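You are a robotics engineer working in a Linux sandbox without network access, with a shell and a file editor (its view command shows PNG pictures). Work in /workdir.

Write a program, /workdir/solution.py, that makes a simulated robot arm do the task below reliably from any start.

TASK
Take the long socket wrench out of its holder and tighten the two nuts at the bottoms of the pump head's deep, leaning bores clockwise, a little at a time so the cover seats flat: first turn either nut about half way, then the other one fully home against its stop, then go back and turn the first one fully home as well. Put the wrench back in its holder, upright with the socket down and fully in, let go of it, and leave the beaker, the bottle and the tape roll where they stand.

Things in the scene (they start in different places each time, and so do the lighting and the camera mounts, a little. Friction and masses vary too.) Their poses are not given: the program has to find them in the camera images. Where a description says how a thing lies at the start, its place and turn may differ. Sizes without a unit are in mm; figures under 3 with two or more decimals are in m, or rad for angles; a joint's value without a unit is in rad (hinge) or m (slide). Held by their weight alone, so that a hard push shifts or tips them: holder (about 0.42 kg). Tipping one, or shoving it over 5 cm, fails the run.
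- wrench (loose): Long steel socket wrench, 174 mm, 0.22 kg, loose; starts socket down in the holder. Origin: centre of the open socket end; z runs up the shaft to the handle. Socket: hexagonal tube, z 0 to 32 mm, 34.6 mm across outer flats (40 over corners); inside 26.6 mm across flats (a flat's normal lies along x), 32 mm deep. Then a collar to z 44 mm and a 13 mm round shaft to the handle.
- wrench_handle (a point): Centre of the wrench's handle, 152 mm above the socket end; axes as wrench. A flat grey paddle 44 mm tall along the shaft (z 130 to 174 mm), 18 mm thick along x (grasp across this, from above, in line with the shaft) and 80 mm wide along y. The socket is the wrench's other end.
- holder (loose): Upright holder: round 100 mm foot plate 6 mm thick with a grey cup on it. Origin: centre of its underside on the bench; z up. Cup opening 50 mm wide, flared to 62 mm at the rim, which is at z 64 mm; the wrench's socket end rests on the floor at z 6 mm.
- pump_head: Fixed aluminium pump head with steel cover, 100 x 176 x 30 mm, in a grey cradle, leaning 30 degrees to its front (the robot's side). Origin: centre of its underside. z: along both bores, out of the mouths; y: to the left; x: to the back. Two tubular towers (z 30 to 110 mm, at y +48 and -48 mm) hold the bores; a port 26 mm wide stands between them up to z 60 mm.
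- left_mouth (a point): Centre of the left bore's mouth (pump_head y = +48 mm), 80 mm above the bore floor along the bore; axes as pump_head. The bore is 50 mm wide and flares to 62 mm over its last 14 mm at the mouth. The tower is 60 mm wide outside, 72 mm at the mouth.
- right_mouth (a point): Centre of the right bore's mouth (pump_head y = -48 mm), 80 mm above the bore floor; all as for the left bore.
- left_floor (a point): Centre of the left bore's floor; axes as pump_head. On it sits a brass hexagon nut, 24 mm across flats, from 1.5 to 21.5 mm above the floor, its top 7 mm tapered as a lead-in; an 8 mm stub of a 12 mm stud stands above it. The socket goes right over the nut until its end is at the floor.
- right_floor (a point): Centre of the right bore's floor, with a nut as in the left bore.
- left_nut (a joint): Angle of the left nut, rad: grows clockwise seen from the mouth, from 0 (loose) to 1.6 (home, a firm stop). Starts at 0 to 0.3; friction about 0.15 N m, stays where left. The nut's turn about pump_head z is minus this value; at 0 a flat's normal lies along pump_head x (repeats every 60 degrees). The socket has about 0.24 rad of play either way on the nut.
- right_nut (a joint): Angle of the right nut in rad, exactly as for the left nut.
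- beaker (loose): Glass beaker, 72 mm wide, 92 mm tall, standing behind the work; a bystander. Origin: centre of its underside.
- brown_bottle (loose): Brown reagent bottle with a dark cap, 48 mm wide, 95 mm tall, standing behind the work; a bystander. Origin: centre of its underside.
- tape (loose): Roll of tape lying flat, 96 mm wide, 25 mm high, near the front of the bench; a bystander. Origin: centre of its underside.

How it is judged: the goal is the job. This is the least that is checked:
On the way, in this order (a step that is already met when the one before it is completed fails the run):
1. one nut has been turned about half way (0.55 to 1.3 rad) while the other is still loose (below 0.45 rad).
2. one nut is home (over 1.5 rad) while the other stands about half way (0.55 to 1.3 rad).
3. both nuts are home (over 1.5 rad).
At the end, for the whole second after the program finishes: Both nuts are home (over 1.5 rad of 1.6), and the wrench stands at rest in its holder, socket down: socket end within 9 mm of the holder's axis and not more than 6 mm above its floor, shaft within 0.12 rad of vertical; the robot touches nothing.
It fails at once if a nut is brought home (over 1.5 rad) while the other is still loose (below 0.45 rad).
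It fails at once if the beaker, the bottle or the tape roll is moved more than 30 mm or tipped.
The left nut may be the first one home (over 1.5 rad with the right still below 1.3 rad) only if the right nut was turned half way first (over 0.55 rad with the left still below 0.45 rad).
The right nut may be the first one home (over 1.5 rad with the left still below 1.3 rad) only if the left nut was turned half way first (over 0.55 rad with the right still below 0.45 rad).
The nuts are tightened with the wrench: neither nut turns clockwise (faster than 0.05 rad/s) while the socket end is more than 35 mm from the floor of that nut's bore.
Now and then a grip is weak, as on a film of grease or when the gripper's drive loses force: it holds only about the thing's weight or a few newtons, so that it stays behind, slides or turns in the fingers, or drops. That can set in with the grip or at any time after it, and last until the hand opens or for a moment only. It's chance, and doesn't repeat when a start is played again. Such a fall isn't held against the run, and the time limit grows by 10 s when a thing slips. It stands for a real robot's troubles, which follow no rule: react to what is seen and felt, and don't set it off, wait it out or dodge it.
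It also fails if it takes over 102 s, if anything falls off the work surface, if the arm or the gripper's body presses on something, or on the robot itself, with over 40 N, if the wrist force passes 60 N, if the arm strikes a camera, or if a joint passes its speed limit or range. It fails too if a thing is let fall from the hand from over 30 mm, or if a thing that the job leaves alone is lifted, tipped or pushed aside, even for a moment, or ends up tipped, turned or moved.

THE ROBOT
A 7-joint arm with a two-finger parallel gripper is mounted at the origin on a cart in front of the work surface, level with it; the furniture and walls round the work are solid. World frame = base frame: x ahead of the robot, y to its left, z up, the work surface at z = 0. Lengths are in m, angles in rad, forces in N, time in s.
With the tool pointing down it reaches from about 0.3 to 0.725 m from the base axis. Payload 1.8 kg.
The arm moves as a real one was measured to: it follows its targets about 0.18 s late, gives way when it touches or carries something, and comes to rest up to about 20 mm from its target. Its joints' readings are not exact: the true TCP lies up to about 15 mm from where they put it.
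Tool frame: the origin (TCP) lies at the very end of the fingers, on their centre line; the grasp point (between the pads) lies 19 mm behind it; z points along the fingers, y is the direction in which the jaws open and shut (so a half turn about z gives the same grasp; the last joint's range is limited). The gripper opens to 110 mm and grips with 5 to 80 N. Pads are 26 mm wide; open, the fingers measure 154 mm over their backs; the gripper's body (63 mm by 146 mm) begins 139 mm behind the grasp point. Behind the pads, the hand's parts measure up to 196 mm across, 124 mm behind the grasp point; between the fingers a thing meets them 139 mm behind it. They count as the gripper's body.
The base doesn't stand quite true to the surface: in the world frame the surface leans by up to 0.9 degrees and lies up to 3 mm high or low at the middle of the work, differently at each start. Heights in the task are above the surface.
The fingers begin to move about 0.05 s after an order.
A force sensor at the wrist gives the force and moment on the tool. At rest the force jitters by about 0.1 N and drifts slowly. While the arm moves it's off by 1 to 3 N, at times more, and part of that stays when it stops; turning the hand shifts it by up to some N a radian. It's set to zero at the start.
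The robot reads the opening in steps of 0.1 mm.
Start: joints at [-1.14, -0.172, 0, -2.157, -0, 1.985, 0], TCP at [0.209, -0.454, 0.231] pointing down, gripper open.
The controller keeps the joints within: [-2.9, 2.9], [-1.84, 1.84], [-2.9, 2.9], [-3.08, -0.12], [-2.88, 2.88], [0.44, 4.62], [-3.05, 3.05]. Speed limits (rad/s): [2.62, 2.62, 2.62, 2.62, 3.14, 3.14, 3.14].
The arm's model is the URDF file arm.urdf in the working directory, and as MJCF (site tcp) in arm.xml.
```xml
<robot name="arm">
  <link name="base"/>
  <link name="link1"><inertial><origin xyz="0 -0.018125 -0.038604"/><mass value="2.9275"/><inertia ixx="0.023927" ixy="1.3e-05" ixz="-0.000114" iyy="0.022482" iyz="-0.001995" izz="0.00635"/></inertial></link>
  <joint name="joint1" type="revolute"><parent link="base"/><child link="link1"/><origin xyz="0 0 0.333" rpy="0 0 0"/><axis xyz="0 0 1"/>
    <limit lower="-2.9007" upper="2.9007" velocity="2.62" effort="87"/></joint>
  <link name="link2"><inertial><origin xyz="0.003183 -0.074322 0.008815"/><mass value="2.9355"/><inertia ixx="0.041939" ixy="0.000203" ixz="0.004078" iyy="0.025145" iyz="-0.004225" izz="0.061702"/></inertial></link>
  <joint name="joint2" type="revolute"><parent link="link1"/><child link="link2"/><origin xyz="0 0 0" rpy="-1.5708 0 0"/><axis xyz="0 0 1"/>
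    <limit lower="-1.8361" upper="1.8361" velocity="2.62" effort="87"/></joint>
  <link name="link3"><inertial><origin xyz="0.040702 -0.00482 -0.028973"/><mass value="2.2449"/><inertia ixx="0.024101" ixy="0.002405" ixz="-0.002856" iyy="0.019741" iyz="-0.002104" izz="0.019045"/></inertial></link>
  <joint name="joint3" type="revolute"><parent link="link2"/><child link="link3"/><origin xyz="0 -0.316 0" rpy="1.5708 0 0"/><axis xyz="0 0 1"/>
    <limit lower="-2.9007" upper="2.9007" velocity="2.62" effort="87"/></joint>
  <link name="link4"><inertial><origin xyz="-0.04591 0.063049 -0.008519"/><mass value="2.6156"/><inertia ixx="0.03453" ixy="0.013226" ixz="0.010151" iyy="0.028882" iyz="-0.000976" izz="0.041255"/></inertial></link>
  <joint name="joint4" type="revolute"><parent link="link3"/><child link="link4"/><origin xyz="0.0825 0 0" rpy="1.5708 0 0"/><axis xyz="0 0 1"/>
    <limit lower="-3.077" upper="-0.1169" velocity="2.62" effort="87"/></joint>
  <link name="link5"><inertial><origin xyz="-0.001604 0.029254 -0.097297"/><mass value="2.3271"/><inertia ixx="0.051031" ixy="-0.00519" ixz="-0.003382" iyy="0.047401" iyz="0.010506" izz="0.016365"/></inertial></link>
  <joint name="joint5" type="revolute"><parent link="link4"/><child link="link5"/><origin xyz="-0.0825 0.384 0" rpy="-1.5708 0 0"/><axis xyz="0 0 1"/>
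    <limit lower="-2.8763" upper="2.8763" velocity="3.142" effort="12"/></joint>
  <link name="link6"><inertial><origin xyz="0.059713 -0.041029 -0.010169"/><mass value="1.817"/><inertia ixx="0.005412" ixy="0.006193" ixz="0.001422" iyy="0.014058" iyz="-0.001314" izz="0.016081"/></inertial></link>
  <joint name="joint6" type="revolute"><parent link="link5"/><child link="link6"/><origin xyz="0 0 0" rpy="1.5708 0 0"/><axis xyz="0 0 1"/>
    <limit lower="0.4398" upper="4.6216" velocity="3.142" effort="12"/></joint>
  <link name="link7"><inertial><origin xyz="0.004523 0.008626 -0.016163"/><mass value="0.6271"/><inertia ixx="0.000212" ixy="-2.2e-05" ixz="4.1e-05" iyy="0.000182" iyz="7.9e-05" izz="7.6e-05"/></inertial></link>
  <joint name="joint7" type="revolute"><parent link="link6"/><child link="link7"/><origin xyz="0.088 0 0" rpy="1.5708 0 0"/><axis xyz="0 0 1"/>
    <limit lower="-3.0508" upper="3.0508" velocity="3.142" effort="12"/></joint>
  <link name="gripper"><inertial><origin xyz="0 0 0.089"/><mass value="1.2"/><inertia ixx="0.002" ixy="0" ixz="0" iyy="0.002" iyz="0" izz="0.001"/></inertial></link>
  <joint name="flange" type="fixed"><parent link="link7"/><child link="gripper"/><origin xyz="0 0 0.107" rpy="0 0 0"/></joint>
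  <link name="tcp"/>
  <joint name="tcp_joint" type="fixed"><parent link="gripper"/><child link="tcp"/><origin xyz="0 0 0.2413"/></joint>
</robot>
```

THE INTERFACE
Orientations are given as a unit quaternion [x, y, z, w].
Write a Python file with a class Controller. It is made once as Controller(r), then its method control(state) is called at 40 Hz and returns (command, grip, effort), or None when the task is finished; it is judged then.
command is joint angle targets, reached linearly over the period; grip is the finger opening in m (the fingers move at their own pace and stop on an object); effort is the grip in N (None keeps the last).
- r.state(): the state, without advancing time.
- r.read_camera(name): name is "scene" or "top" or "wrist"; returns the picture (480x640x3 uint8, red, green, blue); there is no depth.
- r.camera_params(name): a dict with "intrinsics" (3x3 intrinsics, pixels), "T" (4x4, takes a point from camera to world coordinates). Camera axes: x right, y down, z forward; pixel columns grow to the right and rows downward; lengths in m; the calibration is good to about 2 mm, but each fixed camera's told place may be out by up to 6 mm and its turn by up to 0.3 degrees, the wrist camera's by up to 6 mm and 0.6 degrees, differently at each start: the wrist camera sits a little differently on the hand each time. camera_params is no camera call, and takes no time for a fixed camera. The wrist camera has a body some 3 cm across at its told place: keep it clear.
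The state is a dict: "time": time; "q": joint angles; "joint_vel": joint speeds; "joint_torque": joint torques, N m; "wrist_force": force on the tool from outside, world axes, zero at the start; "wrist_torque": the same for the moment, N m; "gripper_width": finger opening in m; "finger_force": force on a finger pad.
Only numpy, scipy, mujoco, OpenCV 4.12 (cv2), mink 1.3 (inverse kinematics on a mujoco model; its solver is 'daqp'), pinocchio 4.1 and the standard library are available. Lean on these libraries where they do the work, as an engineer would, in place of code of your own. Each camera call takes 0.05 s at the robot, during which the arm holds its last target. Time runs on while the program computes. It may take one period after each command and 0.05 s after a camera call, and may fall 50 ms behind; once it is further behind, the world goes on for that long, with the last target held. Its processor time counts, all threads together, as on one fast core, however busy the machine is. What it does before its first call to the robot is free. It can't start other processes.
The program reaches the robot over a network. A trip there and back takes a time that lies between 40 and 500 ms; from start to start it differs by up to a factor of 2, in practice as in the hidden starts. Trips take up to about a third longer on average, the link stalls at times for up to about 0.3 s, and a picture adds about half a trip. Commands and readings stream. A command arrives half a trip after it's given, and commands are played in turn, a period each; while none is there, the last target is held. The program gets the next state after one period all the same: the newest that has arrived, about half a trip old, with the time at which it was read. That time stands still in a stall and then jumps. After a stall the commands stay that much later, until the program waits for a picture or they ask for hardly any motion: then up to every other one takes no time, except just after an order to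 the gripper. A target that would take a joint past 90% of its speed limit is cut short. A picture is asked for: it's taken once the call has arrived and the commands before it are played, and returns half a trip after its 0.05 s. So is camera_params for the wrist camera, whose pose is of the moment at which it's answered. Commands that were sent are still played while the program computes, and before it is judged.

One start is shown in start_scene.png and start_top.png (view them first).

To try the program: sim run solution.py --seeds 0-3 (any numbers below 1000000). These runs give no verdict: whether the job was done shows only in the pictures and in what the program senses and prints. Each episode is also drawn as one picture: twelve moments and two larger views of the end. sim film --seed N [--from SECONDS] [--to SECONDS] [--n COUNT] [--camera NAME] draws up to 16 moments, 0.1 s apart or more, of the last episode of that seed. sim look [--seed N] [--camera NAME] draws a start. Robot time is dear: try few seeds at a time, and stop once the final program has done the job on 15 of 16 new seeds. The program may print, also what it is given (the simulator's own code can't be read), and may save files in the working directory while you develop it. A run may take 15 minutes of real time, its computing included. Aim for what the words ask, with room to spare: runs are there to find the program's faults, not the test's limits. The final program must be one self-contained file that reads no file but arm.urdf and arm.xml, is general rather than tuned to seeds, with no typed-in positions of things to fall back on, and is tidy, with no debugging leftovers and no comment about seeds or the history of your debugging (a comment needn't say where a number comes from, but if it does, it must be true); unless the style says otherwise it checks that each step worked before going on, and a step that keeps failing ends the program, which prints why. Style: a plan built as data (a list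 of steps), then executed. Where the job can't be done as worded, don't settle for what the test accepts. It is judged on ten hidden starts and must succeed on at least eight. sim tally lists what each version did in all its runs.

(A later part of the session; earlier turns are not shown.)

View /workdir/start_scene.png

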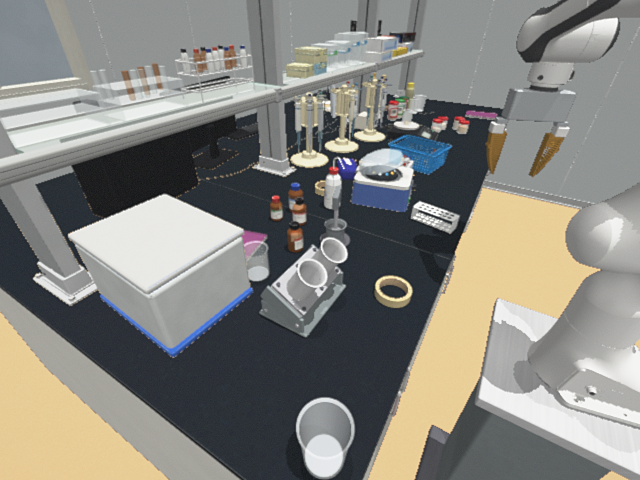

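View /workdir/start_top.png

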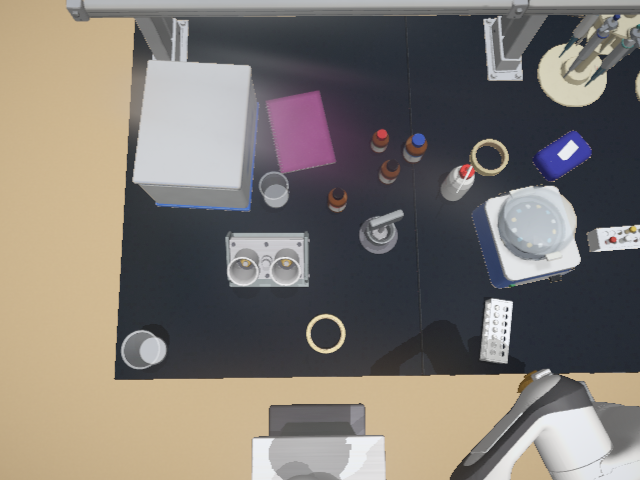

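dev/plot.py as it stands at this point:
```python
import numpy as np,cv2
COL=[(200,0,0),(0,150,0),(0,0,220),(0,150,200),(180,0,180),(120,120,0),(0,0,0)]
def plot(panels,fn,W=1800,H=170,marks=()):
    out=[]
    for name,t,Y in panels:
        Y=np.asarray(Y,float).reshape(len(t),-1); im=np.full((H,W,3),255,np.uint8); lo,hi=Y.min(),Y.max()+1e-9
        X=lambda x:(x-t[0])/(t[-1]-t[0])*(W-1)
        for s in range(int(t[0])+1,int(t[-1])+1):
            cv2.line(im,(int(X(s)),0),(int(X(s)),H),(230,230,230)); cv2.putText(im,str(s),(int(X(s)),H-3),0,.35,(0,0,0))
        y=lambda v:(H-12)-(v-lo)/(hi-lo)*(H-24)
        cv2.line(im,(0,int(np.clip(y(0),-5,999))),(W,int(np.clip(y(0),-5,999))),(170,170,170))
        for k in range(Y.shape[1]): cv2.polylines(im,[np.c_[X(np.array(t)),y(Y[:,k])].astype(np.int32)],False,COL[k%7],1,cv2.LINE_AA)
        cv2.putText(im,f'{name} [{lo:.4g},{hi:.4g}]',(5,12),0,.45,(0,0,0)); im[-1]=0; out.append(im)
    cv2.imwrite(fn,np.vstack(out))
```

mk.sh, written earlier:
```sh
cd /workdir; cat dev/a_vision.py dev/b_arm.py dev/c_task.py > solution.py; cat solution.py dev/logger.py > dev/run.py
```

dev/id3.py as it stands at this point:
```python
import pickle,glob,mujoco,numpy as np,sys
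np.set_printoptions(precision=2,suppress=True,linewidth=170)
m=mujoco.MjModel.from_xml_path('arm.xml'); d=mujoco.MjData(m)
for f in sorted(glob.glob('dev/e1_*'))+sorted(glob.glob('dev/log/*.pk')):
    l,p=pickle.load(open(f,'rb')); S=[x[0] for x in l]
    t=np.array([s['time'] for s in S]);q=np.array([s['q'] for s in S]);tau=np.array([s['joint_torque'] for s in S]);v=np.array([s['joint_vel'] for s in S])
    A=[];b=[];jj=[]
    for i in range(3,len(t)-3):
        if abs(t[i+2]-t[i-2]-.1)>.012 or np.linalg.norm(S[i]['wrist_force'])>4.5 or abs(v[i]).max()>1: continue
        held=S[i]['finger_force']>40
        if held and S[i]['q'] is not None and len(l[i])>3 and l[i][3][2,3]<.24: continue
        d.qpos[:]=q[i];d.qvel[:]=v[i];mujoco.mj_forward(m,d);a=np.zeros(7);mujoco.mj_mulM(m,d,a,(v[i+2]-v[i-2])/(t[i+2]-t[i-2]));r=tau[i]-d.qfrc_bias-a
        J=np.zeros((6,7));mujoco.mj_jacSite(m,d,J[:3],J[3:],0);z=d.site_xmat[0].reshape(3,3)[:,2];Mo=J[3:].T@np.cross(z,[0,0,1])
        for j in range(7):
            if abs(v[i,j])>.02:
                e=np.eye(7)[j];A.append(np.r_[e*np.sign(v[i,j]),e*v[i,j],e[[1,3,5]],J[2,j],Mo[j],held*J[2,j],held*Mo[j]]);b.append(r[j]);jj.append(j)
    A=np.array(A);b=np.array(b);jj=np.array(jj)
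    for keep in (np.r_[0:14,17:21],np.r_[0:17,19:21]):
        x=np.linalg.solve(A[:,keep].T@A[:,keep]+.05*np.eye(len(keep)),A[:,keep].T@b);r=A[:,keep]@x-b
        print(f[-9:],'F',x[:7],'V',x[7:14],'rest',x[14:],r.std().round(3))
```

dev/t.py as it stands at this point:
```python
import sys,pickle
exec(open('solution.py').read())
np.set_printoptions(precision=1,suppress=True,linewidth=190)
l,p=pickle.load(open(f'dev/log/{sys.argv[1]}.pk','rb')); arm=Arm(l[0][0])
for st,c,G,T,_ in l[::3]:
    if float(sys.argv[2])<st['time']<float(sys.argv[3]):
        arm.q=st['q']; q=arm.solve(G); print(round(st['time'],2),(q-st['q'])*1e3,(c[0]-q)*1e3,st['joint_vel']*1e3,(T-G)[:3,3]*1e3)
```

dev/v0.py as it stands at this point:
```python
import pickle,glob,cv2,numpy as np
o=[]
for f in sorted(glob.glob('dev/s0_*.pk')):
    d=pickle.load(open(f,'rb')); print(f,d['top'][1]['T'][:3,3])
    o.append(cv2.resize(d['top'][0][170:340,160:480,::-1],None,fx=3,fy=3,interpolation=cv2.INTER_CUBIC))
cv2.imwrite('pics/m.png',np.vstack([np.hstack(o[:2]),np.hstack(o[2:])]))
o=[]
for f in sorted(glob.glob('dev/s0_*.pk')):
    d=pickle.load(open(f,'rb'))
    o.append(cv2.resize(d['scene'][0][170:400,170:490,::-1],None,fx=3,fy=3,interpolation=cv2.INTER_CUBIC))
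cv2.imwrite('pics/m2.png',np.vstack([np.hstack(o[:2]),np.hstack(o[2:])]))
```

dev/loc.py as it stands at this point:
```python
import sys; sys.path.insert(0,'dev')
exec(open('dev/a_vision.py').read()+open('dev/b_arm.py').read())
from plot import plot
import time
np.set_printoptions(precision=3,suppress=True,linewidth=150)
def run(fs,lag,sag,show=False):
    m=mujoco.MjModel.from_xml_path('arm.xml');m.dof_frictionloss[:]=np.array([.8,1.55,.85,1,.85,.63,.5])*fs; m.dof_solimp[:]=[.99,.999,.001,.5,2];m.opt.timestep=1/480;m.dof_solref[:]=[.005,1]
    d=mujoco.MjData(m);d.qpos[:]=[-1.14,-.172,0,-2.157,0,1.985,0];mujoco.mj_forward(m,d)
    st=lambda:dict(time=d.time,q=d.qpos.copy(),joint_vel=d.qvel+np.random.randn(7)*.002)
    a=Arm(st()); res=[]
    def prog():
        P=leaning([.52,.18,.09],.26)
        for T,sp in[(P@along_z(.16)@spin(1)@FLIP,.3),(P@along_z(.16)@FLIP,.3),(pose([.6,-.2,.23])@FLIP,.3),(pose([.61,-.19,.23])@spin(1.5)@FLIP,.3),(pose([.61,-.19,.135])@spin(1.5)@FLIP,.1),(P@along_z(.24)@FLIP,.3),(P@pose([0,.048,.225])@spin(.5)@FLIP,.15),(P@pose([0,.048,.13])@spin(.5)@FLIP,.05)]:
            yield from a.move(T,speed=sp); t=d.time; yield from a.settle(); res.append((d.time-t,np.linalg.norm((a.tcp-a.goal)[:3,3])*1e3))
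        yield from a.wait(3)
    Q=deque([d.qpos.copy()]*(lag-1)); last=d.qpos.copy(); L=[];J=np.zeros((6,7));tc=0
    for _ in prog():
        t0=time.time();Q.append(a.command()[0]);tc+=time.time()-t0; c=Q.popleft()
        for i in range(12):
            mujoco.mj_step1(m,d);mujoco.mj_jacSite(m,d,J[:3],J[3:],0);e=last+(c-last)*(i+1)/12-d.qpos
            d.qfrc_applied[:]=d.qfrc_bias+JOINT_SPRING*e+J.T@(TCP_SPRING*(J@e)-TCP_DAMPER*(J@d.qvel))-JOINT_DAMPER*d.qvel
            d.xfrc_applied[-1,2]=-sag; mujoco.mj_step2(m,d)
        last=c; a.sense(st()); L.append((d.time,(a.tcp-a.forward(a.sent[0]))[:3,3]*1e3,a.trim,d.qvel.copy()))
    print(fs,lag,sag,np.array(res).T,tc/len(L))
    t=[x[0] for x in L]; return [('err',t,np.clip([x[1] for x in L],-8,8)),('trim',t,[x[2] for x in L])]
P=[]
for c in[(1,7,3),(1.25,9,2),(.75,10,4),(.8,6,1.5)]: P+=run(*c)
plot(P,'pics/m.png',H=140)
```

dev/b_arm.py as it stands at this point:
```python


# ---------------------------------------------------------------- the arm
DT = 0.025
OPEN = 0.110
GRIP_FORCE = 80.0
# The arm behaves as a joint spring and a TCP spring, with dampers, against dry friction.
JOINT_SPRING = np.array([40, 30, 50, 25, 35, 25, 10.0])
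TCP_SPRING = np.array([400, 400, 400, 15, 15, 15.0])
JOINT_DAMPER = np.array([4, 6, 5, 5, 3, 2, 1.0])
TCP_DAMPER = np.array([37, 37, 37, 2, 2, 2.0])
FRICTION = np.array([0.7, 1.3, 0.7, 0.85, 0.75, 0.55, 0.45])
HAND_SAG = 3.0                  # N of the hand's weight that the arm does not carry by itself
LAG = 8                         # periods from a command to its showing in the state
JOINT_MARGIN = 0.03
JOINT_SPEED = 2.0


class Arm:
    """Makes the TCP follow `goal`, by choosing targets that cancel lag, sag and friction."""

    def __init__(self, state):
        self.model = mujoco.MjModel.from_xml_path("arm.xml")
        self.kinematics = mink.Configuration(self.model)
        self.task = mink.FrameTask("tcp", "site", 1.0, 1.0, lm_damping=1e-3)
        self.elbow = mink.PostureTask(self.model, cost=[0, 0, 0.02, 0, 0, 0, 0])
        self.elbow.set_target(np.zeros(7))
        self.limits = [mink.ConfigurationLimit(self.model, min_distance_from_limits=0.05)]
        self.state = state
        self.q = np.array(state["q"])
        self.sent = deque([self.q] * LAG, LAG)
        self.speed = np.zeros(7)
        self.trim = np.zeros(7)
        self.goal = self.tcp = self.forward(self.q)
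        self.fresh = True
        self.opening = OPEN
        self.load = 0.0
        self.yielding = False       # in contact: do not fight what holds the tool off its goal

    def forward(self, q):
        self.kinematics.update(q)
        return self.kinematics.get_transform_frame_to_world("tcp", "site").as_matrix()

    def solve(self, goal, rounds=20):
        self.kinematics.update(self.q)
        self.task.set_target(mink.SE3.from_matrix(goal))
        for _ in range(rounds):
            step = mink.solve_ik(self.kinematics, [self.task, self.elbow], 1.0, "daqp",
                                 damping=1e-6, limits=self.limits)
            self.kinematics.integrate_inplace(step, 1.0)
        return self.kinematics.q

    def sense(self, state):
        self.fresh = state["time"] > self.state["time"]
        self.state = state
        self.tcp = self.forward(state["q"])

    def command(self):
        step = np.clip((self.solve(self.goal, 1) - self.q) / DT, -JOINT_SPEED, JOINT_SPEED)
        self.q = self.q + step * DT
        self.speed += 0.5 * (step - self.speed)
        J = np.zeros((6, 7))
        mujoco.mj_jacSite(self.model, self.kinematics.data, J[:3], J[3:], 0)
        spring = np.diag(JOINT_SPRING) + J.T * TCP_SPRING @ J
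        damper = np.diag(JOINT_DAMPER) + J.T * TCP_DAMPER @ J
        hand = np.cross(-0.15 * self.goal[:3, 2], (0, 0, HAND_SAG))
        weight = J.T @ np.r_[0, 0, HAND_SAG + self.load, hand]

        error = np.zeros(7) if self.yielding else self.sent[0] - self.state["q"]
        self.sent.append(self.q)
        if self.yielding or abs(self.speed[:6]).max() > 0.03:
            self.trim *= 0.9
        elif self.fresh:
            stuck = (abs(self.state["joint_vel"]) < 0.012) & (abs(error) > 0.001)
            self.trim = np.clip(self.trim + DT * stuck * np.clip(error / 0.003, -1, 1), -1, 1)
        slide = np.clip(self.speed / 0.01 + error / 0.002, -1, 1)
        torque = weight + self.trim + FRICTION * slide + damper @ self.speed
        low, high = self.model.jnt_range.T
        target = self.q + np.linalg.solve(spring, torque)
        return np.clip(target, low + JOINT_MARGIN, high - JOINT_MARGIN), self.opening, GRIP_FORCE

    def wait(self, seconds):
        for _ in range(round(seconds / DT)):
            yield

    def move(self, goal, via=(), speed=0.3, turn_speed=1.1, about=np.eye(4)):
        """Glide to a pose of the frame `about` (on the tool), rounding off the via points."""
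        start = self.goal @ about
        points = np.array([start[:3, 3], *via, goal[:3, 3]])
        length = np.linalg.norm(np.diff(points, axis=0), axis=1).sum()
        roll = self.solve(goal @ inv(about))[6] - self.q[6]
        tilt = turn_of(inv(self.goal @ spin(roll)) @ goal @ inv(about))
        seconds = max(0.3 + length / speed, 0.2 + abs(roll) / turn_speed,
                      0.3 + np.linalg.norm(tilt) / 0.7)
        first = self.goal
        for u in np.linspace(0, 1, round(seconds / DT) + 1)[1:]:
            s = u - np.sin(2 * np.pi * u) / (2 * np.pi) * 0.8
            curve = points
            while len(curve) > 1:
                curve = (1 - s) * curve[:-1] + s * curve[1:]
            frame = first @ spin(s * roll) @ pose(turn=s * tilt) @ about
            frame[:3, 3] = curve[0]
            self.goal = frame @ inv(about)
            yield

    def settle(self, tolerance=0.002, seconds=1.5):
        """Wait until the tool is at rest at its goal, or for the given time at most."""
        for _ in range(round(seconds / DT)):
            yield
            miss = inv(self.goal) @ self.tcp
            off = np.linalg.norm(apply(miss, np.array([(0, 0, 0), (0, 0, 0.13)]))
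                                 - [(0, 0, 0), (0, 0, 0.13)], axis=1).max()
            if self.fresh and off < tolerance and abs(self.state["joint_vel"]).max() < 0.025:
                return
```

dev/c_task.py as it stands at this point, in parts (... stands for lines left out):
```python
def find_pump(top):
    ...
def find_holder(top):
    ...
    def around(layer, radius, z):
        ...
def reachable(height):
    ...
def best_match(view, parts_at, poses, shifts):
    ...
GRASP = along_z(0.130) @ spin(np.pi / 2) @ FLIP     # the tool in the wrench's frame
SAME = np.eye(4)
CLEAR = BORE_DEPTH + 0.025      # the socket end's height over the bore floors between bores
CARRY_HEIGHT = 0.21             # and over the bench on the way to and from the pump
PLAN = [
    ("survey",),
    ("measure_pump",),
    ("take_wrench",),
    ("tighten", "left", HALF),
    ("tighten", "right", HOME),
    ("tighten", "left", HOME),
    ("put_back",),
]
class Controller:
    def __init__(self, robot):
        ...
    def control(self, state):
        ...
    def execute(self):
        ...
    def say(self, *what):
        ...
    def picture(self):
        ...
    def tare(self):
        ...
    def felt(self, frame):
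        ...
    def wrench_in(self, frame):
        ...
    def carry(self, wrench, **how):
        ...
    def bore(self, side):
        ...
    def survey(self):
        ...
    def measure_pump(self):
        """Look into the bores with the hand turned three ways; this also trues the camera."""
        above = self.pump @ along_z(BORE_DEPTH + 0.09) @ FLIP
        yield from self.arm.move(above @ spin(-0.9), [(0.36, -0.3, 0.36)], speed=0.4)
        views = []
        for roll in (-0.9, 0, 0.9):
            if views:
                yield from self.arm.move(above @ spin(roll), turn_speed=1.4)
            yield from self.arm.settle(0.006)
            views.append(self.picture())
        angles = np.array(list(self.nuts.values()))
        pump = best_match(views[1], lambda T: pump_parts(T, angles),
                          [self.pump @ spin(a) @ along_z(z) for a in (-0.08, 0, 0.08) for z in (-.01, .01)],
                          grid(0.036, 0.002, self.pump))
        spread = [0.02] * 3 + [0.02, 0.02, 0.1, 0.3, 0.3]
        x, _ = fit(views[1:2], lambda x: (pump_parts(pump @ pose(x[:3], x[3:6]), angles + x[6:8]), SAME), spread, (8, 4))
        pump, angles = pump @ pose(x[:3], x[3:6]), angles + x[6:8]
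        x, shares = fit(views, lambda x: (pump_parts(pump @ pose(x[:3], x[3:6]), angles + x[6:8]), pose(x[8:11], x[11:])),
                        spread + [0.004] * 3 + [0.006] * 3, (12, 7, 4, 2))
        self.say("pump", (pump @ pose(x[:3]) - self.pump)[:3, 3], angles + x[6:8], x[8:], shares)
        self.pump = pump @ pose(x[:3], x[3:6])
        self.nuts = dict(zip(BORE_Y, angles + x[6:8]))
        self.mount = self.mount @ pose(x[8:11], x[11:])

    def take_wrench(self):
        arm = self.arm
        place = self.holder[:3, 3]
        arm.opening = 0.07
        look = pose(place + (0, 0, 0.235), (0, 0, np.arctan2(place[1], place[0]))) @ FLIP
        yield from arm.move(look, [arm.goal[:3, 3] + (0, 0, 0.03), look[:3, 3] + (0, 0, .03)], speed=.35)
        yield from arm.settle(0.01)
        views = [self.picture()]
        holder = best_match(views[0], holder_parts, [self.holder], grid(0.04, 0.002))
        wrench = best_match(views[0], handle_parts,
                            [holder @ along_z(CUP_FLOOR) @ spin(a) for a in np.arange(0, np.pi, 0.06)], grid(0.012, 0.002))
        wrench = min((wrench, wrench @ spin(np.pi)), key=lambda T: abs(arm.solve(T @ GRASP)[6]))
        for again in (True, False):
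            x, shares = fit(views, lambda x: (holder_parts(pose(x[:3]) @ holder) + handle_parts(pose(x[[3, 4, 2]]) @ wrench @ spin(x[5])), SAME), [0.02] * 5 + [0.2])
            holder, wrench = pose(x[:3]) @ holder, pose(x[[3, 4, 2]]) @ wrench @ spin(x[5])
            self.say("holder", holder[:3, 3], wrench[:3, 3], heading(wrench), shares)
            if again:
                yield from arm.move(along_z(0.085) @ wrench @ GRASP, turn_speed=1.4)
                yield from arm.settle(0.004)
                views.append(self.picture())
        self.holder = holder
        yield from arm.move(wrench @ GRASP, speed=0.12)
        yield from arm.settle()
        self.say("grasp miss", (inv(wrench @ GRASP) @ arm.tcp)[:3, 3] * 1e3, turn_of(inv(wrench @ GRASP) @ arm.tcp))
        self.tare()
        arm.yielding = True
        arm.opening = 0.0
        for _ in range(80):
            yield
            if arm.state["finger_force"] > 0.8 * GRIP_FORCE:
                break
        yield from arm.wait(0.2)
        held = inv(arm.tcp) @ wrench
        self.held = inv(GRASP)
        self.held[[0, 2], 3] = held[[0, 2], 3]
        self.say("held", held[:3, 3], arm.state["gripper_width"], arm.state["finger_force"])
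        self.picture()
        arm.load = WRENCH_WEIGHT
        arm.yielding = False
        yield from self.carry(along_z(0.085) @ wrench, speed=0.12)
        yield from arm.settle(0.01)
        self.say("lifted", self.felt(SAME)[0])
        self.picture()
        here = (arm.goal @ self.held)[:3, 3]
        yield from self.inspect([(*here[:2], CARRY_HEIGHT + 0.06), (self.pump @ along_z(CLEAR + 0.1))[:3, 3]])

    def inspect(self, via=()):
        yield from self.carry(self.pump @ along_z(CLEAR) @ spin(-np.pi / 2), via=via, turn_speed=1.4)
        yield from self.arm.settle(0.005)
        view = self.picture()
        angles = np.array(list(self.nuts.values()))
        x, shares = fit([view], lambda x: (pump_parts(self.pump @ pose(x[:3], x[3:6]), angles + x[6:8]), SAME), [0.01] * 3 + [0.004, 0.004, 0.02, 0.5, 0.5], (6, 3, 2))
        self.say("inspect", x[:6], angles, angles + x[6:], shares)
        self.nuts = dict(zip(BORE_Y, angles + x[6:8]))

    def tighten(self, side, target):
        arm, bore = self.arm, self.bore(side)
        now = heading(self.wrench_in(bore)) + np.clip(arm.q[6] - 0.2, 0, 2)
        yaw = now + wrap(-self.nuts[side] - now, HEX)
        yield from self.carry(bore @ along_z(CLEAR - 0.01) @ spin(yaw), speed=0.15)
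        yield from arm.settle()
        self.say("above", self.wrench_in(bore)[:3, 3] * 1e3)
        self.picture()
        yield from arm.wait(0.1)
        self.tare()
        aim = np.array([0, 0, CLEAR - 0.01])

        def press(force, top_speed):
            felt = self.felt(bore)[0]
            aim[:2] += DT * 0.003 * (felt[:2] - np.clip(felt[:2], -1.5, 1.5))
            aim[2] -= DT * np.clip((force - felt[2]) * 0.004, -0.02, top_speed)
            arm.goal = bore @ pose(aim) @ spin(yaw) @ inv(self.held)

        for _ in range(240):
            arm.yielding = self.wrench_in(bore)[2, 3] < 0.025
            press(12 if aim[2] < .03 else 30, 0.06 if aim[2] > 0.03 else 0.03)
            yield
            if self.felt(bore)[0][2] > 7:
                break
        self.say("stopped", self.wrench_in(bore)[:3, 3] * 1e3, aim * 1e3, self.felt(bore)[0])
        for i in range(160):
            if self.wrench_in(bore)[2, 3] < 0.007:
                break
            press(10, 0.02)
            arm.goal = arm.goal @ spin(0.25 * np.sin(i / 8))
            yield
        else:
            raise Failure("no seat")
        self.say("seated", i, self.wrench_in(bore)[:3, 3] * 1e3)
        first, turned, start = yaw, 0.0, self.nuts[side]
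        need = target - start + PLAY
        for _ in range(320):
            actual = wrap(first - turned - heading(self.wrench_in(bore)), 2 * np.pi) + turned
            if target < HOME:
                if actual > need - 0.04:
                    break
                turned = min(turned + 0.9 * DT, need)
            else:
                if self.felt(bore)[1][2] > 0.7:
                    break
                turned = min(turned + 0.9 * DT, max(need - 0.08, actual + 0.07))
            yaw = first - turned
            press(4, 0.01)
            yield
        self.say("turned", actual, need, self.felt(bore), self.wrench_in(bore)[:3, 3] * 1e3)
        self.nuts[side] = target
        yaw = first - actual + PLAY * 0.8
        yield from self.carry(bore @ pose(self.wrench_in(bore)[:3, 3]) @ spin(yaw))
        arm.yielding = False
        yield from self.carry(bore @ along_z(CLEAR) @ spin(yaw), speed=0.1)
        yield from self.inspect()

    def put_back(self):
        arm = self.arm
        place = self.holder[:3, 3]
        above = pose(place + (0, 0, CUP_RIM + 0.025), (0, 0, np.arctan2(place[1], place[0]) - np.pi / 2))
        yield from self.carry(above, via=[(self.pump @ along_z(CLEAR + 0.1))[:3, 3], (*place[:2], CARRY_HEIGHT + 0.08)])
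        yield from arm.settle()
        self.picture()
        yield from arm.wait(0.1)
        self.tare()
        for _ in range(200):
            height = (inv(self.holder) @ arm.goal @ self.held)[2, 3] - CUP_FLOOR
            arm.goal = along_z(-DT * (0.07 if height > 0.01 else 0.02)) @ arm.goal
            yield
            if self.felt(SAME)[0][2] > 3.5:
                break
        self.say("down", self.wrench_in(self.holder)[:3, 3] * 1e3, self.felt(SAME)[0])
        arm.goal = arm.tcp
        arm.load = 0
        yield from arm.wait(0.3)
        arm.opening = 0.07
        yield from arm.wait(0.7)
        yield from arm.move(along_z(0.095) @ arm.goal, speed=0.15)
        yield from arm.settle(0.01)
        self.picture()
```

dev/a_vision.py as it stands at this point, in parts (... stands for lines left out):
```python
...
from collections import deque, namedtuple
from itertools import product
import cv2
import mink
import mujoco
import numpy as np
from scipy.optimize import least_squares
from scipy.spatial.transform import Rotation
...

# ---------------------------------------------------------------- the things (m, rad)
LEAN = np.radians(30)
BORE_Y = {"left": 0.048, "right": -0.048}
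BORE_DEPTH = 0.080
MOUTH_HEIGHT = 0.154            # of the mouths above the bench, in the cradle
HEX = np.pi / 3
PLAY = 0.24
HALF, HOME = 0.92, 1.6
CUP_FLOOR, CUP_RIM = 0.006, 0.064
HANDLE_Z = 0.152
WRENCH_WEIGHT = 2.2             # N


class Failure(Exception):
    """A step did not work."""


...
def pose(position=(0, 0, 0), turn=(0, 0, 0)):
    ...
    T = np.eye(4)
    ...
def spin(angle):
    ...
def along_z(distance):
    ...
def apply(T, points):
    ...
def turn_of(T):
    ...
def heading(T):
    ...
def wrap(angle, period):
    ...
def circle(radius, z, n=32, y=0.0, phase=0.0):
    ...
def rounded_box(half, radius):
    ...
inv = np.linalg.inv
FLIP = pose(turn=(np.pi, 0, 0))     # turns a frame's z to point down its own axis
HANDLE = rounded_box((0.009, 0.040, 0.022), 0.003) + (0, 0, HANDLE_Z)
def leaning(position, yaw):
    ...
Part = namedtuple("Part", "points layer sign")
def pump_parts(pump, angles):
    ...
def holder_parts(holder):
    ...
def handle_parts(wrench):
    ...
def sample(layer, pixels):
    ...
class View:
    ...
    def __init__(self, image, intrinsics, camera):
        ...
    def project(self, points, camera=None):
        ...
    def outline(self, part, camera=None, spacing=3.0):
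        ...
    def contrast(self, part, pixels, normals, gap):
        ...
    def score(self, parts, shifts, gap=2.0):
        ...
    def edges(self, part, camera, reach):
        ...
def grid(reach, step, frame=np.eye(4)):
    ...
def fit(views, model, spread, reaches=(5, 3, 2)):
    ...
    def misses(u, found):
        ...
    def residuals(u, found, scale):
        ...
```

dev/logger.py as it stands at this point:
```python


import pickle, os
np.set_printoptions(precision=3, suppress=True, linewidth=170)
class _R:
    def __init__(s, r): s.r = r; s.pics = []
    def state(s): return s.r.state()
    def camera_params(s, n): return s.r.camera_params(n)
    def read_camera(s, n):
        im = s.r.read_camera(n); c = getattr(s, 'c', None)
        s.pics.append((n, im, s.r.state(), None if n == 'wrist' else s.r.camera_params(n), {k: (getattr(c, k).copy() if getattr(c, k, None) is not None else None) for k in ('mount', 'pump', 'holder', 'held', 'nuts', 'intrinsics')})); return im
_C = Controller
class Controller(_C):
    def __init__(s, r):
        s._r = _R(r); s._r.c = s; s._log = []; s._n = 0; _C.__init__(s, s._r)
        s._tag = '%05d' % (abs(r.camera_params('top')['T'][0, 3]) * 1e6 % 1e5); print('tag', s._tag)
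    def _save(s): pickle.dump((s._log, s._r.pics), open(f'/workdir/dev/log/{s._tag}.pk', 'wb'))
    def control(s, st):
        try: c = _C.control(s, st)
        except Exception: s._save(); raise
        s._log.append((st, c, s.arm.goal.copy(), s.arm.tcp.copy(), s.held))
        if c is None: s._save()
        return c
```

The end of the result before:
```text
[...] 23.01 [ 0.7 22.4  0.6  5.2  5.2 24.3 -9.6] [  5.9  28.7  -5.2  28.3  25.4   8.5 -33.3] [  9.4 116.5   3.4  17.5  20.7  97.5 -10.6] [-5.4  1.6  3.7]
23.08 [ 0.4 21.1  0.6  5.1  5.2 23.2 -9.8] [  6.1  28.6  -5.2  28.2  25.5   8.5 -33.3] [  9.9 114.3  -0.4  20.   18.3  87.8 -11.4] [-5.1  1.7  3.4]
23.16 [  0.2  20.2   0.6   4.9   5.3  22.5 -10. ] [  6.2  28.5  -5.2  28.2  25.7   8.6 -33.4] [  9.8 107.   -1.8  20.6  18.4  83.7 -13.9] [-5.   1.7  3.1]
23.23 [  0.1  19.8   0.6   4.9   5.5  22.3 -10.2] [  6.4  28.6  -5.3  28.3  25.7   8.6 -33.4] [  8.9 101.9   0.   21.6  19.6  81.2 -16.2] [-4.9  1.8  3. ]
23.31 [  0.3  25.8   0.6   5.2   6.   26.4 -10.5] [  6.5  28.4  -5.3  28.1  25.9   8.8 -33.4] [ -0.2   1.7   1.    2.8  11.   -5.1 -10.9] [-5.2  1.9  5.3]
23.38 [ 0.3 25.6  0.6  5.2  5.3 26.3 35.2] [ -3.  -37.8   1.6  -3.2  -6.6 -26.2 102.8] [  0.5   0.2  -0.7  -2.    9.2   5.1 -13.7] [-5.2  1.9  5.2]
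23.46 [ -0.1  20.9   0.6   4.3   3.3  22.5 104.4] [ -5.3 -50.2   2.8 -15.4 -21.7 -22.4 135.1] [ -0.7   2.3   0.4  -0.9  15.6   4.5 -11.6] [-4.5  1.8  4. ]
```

```bash
cd /workdir; python - <<'E'
s=open('dev/id3.py').read()
s=s.replace("A=[];b=[];jj=[]","A=[];b=[];jj=[];C=np.array([(x[1] if len(x)==2 else (x[1] or [q[-1]])[0]) for x in l]);KQ=np.array([40,30,50,25,35,25,10.]);KX=np.array([400]*3+[15]*3);DQ=np.array([4,6,5,5,3,2,1.]);DX=np.array([37]*3+[2]*3);LAG=6 if '472' in f else 8")
s=s.replace("range(3,len(t)-3)","range(12,len(t)-3)").replace("abs(v[i]).max()>1","abs(v[i]).max()>.2 or abs(t[i]-t[i-11]-.275)>.012 or abs(C[i-LAG+1]-C[i-LAG-1]).max()>.008")
s=s.replace("        for j in range(7):","        e=C[i-LAG]-q[i];r=KQ*e+J.T@(KX*(J@e)-DX*(J@v[i]))-DQ*v[i]-a\n        for j in range(7):").replace(">.02:",">.012:").replace("e*v[i,j]","e*0")
open('dev/id4.py','w').write(s)
E
python dev/id4.py
```

```text
_0.472.pk F [0.87 0.73 0.   1.01 0.91 0.87 0.53] V [0. 0. 0. 0. 0. 0. 0.] rest [3.06 0.58 0.   0.  ] 0.264
_0.472.pk F [0.87 0.75 0.   0.85 0.93 1.13 0.53] V [0. 0. 0. 0. 0. 0. 0.] rest [-1.7   2.03  0.74  0.    0.  ] 0.303
_0.572.pk F [0.96 0.64 0.58 1.19 1.02 0.72 0.53] V [0. 0. 0. 0. 0. 0. 0.] rest [3.09 0.24 0.   0.  ] 0.333
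_0.572.pk F [0.96 0.62 0.6  1.09 1.   0.88 0.53] V [0. 0. 0. 0. 0. 0. 0.] rest [-1.8   1.87  0.54  0.    0.  ] 0.351
/08171.pk F [0.66 0.85 0.26 1.08 0.9  0.69 0.51] V [0. 0. 0. 0. 0. 0. 0.] rest [ 3.06 -1.18  3.31  1.9 ] 0.366
/08171.pk F [0.66 0.85 0.26 1.15 0.91 0.68 0.51] V [0. 0. 0. 0. 0. 0. 0.] rest [-1.53  1.77  0.34  2.62  1.77] 0.401
```

```bash
cd /workdir; cat > dev/t2.py <<'E'
import sys,pickle
sys.path.insert(0,'dev')
from plot import plot
exec(open('solution.py').read())
l,p=pickle.load(open(f'dev/log/{sys.argv[1]}.pk','rb')); m=mujoco.MjModel.from_xml_path('arm.xml'); d=mujoco.MjData(m)
R=[];t=[]
for i in range(10,len(l)-1):
    st=l[i][0]
    if float(sys.argv[2])<st['time']<float(sys.argv[3]):
        d.qpos[:]=st['q'];mujoco.mj_forward(m,d);J=np.zeros((6,7));mujoco.mj_jacSite(m,d,J[:3],J[3:],0);e=l[i-8][1][0]-st['q'];v=st['joint_vel']
        z=d.site_xmat[0].reshape(3,3)[:,2]
        w=J.T@np.r_[0,0,3+2.3*(st['finger_force']>40),np.cross(-.15*z,[0,0,3])]
        R.append([JOINT_SPRING*e+J.T@(TCP_SPRING*(J@e)-TCP_DAMPER*(J@v))-JOINT_DAMPER*v-w,st['joint_torque']-d.qfrc_bias-w,np.clip(v*50,-1,1)]);t.append(st['time'])
R=np.clip(R,-2.5,2.5)
plot([(f'j{j+1} model/meas/vel',t,R[:,:,j]) for j in range(6)],'pics/m.png',H=200)
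E
python dev/t2.py 08171 8 34
```

View /workdir/pics/m.png

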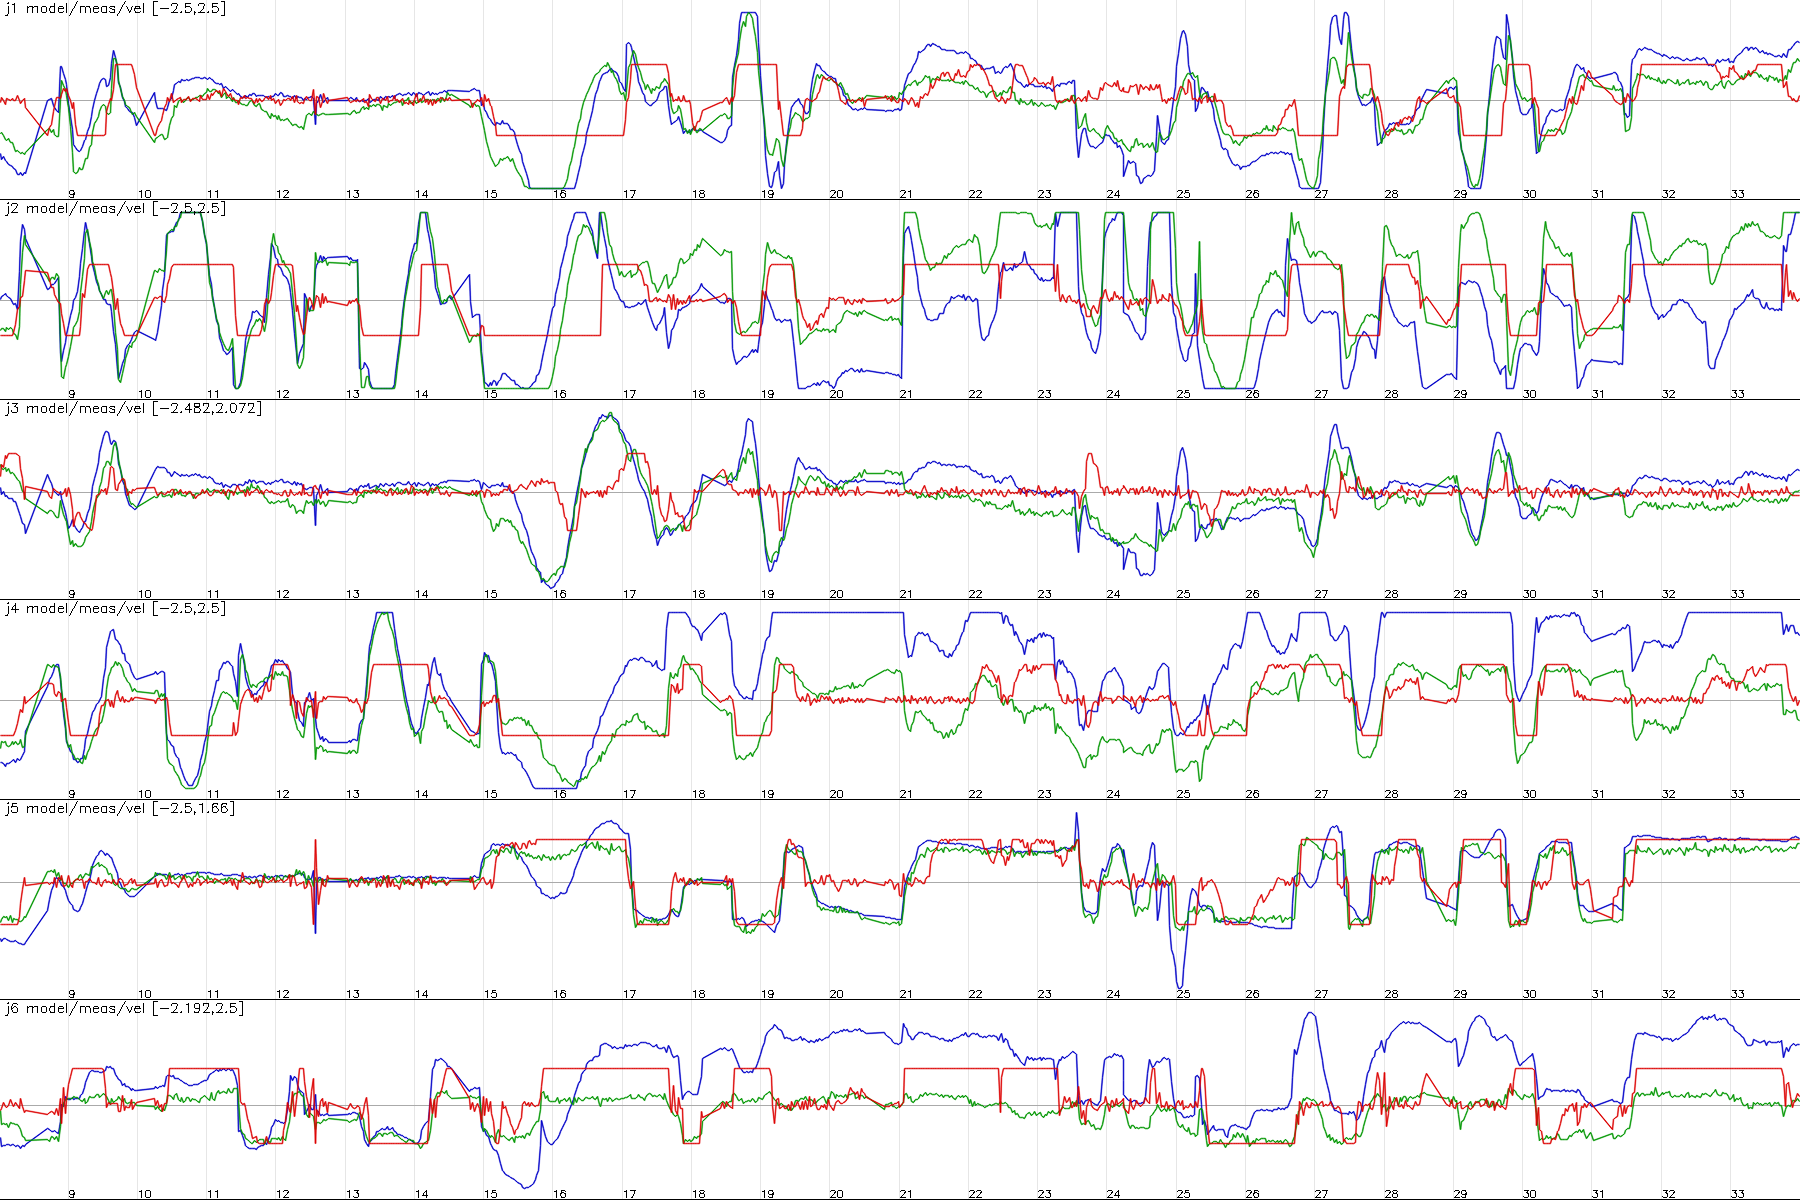

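```bash
cd /workdir; python - <<'E'
s=open('dev/b_arm.py').read()
s=s.replace("TCP_SPRING","FLANGE_SPRING").replace("TCP_DAMPER","FLANGE_DAMPER").replace("a TCP spring","a flange spring")
s=s.replace('mujoco.mj_jacSite(self.model, self.kinematics.data, J[:3], J[3:], 0)','mujoco.mj_jacBody(self.model, self.kinematics.data, J[:3], J[3:],\n                          self.model.body("gripper").id)')
s=s.replace('''        hand = np.cross(-0.15 * self.goal[:3, 2], (0, 0, HAND_SAG))
        weight = J.T @ np.r_[0, 0, HAND_SAG + self.load, hand]
''','''        lever = np.cross(LOAD_ARM * self.goal[:3, 2], (0, 0, self.load))
        weight = J.T @ np.r_[0, 0, HAND_SAG + self.load, lever]
''')
s=s.replace("LAG = 8 ","LOAD_ARM = 0.25                 # from the flange to a held load\nLAG = 8 ")
s=s.replace("[0.7, 1.3, 0.7, 0.85, 0.75, 0.55, 0.45]","[0.7, 1.05, 0.65, 1.0, 0.75, 0.55, 0.48]")
s=s.replace('''        roll = self.solve(goal @ inv(about))[6] - self.q[6]
''','''        roll = self.wrist_angle(goal @ inv(about)) - self.q[6]
''')
s=s.replace('''    def sense(self, state):''','''    def wrist_angle(self, goal):
        """The last joint's angle at a goal, between -pi and pi."""
        twist = heading(inv(self.goal) @ goal)
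        return wrap(self.solve(goal @ spin(-twist - self.q[6]))[6] + twist + self.q[6], 2 * np.pi)

    def sense(self, state):''')
s=s.replace('''        self.kinematics.update(self.q)
        self.task''','''        self.kinematics.update(self.q if start is None else start)
        self.task''').replace("def solve(self, goal, rounds=20):","def solve(self, goal, start, rounds):").replace("self.q if start is None else start","start").replace("self.solve(self.goal, 1)","self.solve(self.goal, self.q, 1)")
s=s.replace('''        twist = heading(inv(self.goal) @ goal)
        return wrap(self.solve(goal @ spin(-twist - self.q[6]))[6] + twist + self.q[6], 2 * np.pi)
''','''        twist = heading(inv(self.goal) @ goal) + self.q[6]
        q = self.solve(goal @ spin(-twist), np.r_[self.q[:6], 0], 20)
        return wrap(q[6] + twist, 2 * np.pi)
''')
open('dev/b_arm.py','w').write(s)

s=open('dev/c_task.py').read()
s=s.replace("abs(arm.solve(T @ GRASP)[6])","abs(arm.wrist_angle(T @ GRASP))")
s=s.replace('''            x, shares = fit(views, lambda x: (holder_parts(pose(x[:3]) @ holder) + handle_parts(pose(x[[3, 4, 2]]) @ wrench @ spin(x[5])), SAME), [0.02] * 5 + [0.2])
            holder, wrench = pose(x[:3]) @ holder, pose(x[[3, 4, 2]]) @ wrench @ spin(x[5])
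            self.say("holder", holder[:3, 3], wrench[:3, 3], heading(wrench), shares)
''','''            def poses(x):
                H = holder @ pose(x[:3], (*x[3:5], 0))
                return H, H @ pose((*x[5:7], CUP_FLOOR), (0, 0, yaw + x[7]))
            x, shares = fit(views, lambda x: (holder_parts(poses(x)[0]) + handle_parts(poses(x)[1]), SAME), [0.02] * 3 + [.02, .02, .001, .001, 0.2], (10, 5, 3, 2))
            found, wrench = poses(x)
            self.say("holder", found[:3, 3], x, shares)
''').replace("        for again in (True","        yaw = heading(wrench)\n        for again in (True").replace("self.holder = holder\n","self.holder = found\n")
s=s.replace('''        self.nuts = dict(zip(BORE_Y, angles + x[6:8]))

    def tighten''','''        self.nuts = dict(zip(BORE_Y, angles + x[6:8]))
        self.pump = self.pump @ pose(x[:3], x[3:6])

    def tighten''')
a=s.index("        first, turned, start");b=s.index('        self.say("turned"')
s=s[:a]+'''        first, turned, start = yaw, 0.0, self.nuts[side]
        need = target - start + PLAY
        aim = self.wrench_in(bore)[:3, 3] - (0, 0, 0.003)
        twist0 = self.felt(bore)[1][2]
        running = []
        for _ in range(320):
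            actual = wrap(first - turned - heading(self.wrench_in(bore)), 2 * np.pi) + turned
            torque = self.felt(bore)[1][2]
            if 0.35 < actual < need - 0.15:
                running.append(torque)
            if target < HOME:
                if actual > need - 0.04:
                    break
                turned = min(turned + 0.9 * DT, need)
            else:
                if actual > need - 0.15 and torque > np.median(running) + 0.11 or actual > need + 0.15:
                    break
                turned += DT * (0.9 if turned < need - 0.15 else 0.2)
            yaw = first - turned
            arm.goal = bore @ pose(aim) @ spin(yaw) @ inv(self.held)
            yield
        self.say("running", np.median(running), twist0)
'''+s[b:]
s=s.replace("place + (0, 0, CUP_RIM + 0.025), (0, 0, np.arctan2(place[1], place[0]) - np.pi / 2))","(0, 0, CUP_RIM + 0.025), (0, 0, np.arctan2(place[1], place[0]) - np.pi / 2))").replace("above = pose((0, 0, CUP_RIM","above = self.holder @ pose((0, 0, CUP_RIM")
s=s.replace("arm.goal = along_z(-DT * (0.07 if height > 0.01 else 0.02)) @ arm.goal","arm.goal = arm.goal @ along_z(DT * (0.07 if height > 0.01 else 0.02))")
s=s.replace('''            arm.goal = arm.goal @ spin(0.25 * np.sin(i / 8))
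''','''            r = min(0.008, i * .0003)
            arm.goal = bore @ pose(aim + (r * np.cos(i / 7), r * np.sin(i / 7), 0)) @ spin(yaw + .15 * np.sin(i / 5)) @ inv(self.held)
''')
s=s.replace("PLAY * 0.8","PLAY * 0.9")
open('dev/c_task.py','w').write(s)
E
sed -i 's/^PLAY = 0.24/PLAY = 0.28/; s/^WRENCH_WEIGHT = 2.2 /WRENCH_WEIGHT = 2.3 /' dev/a_vision.py
sed -i 's/print(.tag., s._tag)/print("tag", s._tag)/; s/if c is None: s._save()/if c is None or len(s._log) % 200 == 0: s._save()/' dev/logger.py
sh dev/mk.sh; sim run dev/run.py --seeds 3-6
```

```text
seed 3: ran (53.75 s, 0.53 s of it while the program computed)
  peaks (forces smoothed over 0.04 s; joint_speed as a share of its limit): {'wrist_N': 11.92, 'joint_speed': 0.68}
  printed:
    tag 06088
      5.5 pump [ 0.002 -0.004  0.005] [0.13 0.17] [-0.001  0.001  0.002  0.005  0.003  0.002] [0.787 0.801 0.843 0.831]
      8.3 holder [0.533 0.196 0.002] [ 0.001  0.     0.002 -0.005 -0.034 -0.002  0.    -0.025] [0.648 0.59  0.868]
      9.8 holder [0.533 0.196 0.002] [ 0.001  0.     0.002 -0.006 -0.034 -0.001 -0.    -0.029] [0.73  0.524 0.792]
     11.3 grasp miss [ 0.966  0.988 -0.065] [-0.001  0.001 -0.002]
     11.8 held [-0.    -0.001  0.13 ] 0.015795 79.98414760953892
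     13.1 lifted [-0.032 -0.23  -1.356]
     16.3 inspect [-0.001 -0.003  0.001 -0.002  0.002 -0.008] [0.13 0.17] [0.125 0.168] [1.    0.782 1.    0.897]
     17.5 above [ 0.014 -0.937 95.973]
     20.1 stopped [ 1.483  2.337 -2.147] [ 0.    0.   -7.75] [-1.655  1.62   8.849]
     20.1 seated 0 [ 1.483  2.337 -2.147]
     21.5 running 0.2535961137101374 0.005959817775612566
     21.5 turned 1.0423370027222507 1.0751526152202784 [[-1.985  4.486 10.259]
     [ 1.802  0.937  0.249]] [ 2.354  6.428 -1.882]
     24.8 inspect [-0.002 -0.001 -0.001 -0.001  0.002 -0.002] [0.92  0.168] [0.915 0.173] [1.    0.826 1.    0.884]
     26.1 above [ 0.38   1.214 95.597]
     28.7 stopped [-1.05   2.063 -3.441] [ 0.   0.  -8.5] [-1.62   2.113  9.587]
     28.7 seated 0 [-1.05   2.063 -3.441]
     31.8 running 0.25247807751636336 0.016191001123338385
     31.8 turned 1.7907334621123423 1.7072901334824029 [[ 1.86   1.976  3.965]
     [ 1.015 -0.734  0.367]] [-0.034  6.998 -3.179]
     35.0 inspect [-0.    -0.001 -0.    -0.     0.001 -0.009] [0.915 1.6  ] [0.921 1.603] [0.972 0.802 1.    0.884]
     36.2 above [ 0.399 -1.296 96.081]
     38.1 stopped [ 0.448  1.121 20.1  ] [ 0.    0.   14.24] [-1.5    1.095  8.315]
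     38.9 seated 31 [2.284 7.033 6.754]
     41.2 running 0.18732222782862826 -0.014040979921100576
     41.2 turned 1.0426175042238546 0.9587718770328731 [[ 2.655  0.953 -0.601]
     [ 0.533 -1.143  0.298]] [4.755 9.209 2.711]
     44.5 inspect [-0.     0.003  0.     0.     0.     0.005] [1.6   1.603] [1.612 1.604] [1.    0.862 1.    0.828]
     49.7 down [1.643 2.411 5.832] [-1.19  -0.296  3.961]
seed 4: ran (53.74 s, 0.53 s of it while the program computed)
  peaks (forces smoothed over 0.04 s; joint_speed as a share of its limit): {'wrist_N': 9.92, 'joint_speed': 0.67}
  printed:
    tag 40136
      5.5 pump [ 0.013 -0.009  0.009] [0.204 0.145] [-0.002  0.002  0.001  0.005  0.002  0.   ] [0.907 0.756 0.88  0.706]
      8.0 holder [0.559 0.112 0.001] [ 0.001 -0.     0.001 -0.012 -0.014 -0.001  0.001  0.035] [0.838 0.506 0.874]
      9.2 holder [0.558 0.112 0.001] [ 0.    -0.     0.001 -0.014 -0.014 -0.001  0.001  0.031] [0.835 0.547 0.858]
     10.7 grasp miss [ 1.027  1.073 -0.291] [-0.002  0.002 -0.001]
     11.2 held [-0.    -0.001  0.13 ] 0.015795 79.99381581446869
     12.5 lifted [-0.135 -0.083 -1.063]
     15.6 inspect [-0.    -0.004  0.001 -0.001 -0.    -0.009] [0.204 0.145] [0.195 0.144] [0.972 0.77  1.    0.895]
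     17.1 above [ 1.359 -0.754 96.218]
     19.7 stopped [ 2.169  2.754 -1.472] [ 0.     0.005 -9.688] [-2.03   1.748  8.495]
     19.7 seated 0 [ 2.169  2.754 -1.472]
     21.0 running 0.23440286520697518 0.008339788106597823
     21.0 turned 0.976797392730675 1.0048392398043857 [[-3.526  2.463  6.543]
     [ 1.289  0.977  0.224]] [ 1.969  5.261 -1.345]
     24.2 inspect [-0.002 -0.001 -0.001 -0.001  0.    -0.   ] [0.92  0.144] [0.891 0.157] [0.972 0.802 1.    0.93 ]
     25.8 above [ 0.368  1.045 96.616]
     28.4 stopped [-0.541  1.75  -2.724] [ 0.     0.    -9.042] [-1.796  1.421  7.711]
     28.4 seated 0 [-0.541  1.75  -2.724]
     31.6 running 0.23311359621271938 0.02868049110452802
     31.6 turned 1.8181822886245522 1.7228087968302388 [[-2.485  2.994  4.881]
     [ 1.196  0.281  0.344]] [-1.151  5.192 -2.697]
     34.9 inspect [ 0.    -0.    -0.    -0.001  0.001 -0.007] [0.891 1.6  ] [0.898 1.608] [0.972 0.814 1.    0.895]
     36.4 above [ 1.071 -0.926 96.41 ]
     39.1 stopped [ 3.267  4.396 -0.844] [-0.008  0.062 -9.023] [-2.289  2.165  8.541]
     39.1 seated 0 [ 3.267  4.396 -0.844]
     41.4 running 0.2436347916261659 0.019063737742369722
     41.4 turned 1.06904392774544 0.981904219320725 [[-2.162  2.716  5.422]
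     [ 1.031  0.674  0.355]] [ 3.82   6.786 -0.797]
     44.7 inspect [-0.001  0.002  0.     0.001  0.     0.001] [1.6   1.608] [1.609 1.599] [1.    0.86  1.    0.814]
     49.8 down [3.155 2.506 5.828] [-0.774  0.137  3.659]
seed 5: stopped at 3.33 s: the arm or the gripper's body pressed on something with over 40 N (3.33 s, 0.27 s of it while the program computed)
  peaks (forces smoothed over 0.04 s; joint_speed as a share of its limit): {'wrist_N': 45.09, 'joint_speed': 1.0}
  printed:
    tag 02664
seed 6: ran (79.33 s, 0.81 s of it while the program computed)
  peaks (forces smoothed over 0.04 s; joint_speed as a share of its limit): {'wrist_N': 11.8, 'joint_speed': 0.68}
  printed:
    tag 25294
      6.5 pump [ 0.003 -0.001  0.019] [0.294 0.066] [-0.003  0.001  0.     0.006  0.002  0.001] [0.843 0.73  0.861 0.744]
      8.7 holder [0.436 0.04  0.012] [ 0.002  0.     0.012 -0.005  0.006 -0.001 -0.    -0.028] [1.    0.226 0.15 ]
     10.3 holder [0.437 0.04  0.016] [ 0.003 -0.     0.016 -0.014  0.006 -0.001 -0.    -0.052] [0.706 0.218 0.107]
     12.1 grasp miss [ 0.594  1.345 -0.432] [-0.003  0.001 -0.001]
     14.3 held [ 0.    -0.001  0.13 ] 0.000405 0.0
     16.0 lifted [ 0.084 -0.044 -0.137]
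     19.6 inspect [ 0.001 -0.004  0.001 -0.003  0.    -0.009] [0.294 0.066] [0.282 0.079] [1.    0.765 1.    0.814]
     21.7 above [ 4.473 -0.069 97.606]
     28.0 stopped [   2.176    8.955 -106.379] [  -1.822    0.117 -118.   ] [-3.174  1.764  3.903]
     28.0 seated 0 [   2.176    8.955 -106.379]
     29.1 running 0.04936857414397461 -0.015974852289504557
     29.1 turned 0.898624194718254 0.917928174816063 [[-3.895  0.062  1.205]
     [-0.063  1.245  0.038]] [   0.021    8.419 -106.133]
     34.0 inspect [-0.    -0.    -0.001 -0.    -0.     0.003] [0.92  0.079] [1.254 0.065] [0.944 0.779 1.    0.802]
     36.1 above [ 1.143 -0.52  96.443]
     42.4 stopped [  -0.727    5.615 -106.826] [  -1.659    0.21  -118.   ] [-3.117  2.073  4.004]
     42.4 seated 0 [  -0.727    5.615 -106.826]
     46.1 running 0.05837654098617037 -0.02571559341253045
     46.1 turned 1.9683591428412544 1.8149399149772032 [[-2.502  1.082  1.85 ]
     [ 0.212  1.183  0.078]] [  -1.221    5.905 -108.155]
     51.4 inspect [ 0.     0.     0.    -0.    -0.     0.004] [1.254 1.6  ] [1.321 1.334] [1.    0.767 0.778 0.791]
     53.6 above [ 3.169 -0.008 96.848]
     59.9 stopped [   2.259    8.961 -106.413] [  -1.513    0.533 -118.   ] [-3.153  2.715  3.353]
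     59.9 seated 0 [   2.259    8.961 -106.413]
     61.9 running 0.025428847323087995 -0.021384838733631405
     61.9 turned 0.7100174964842075 0.5594121051170611 [[-4.095 -0.081  2.008]
     [-0.061  1.411  0.046]] [   0.399    8.476 -106.122]
     66.7 inspect [ 0.    -0.    -0.    -0.     0.001 -0.004] [1.6   1.334] [1.332 1.118] [1.    0.733 1.    0.826]
     75.2 down [  4.818   1.979 -55.959] [ 0.01   0.179 -0.06 ]
seed 3 drawn, picture: /workdir/pics/film_12_3.png
seed 4 drawn, picture: /workdir/pics/film_12_4.png
seed 5 drawn, picture: /workdir/pics/film_12_5.png
seed 6 drawn, picture: /workdir/pics/film_12_6.png
4 run
```

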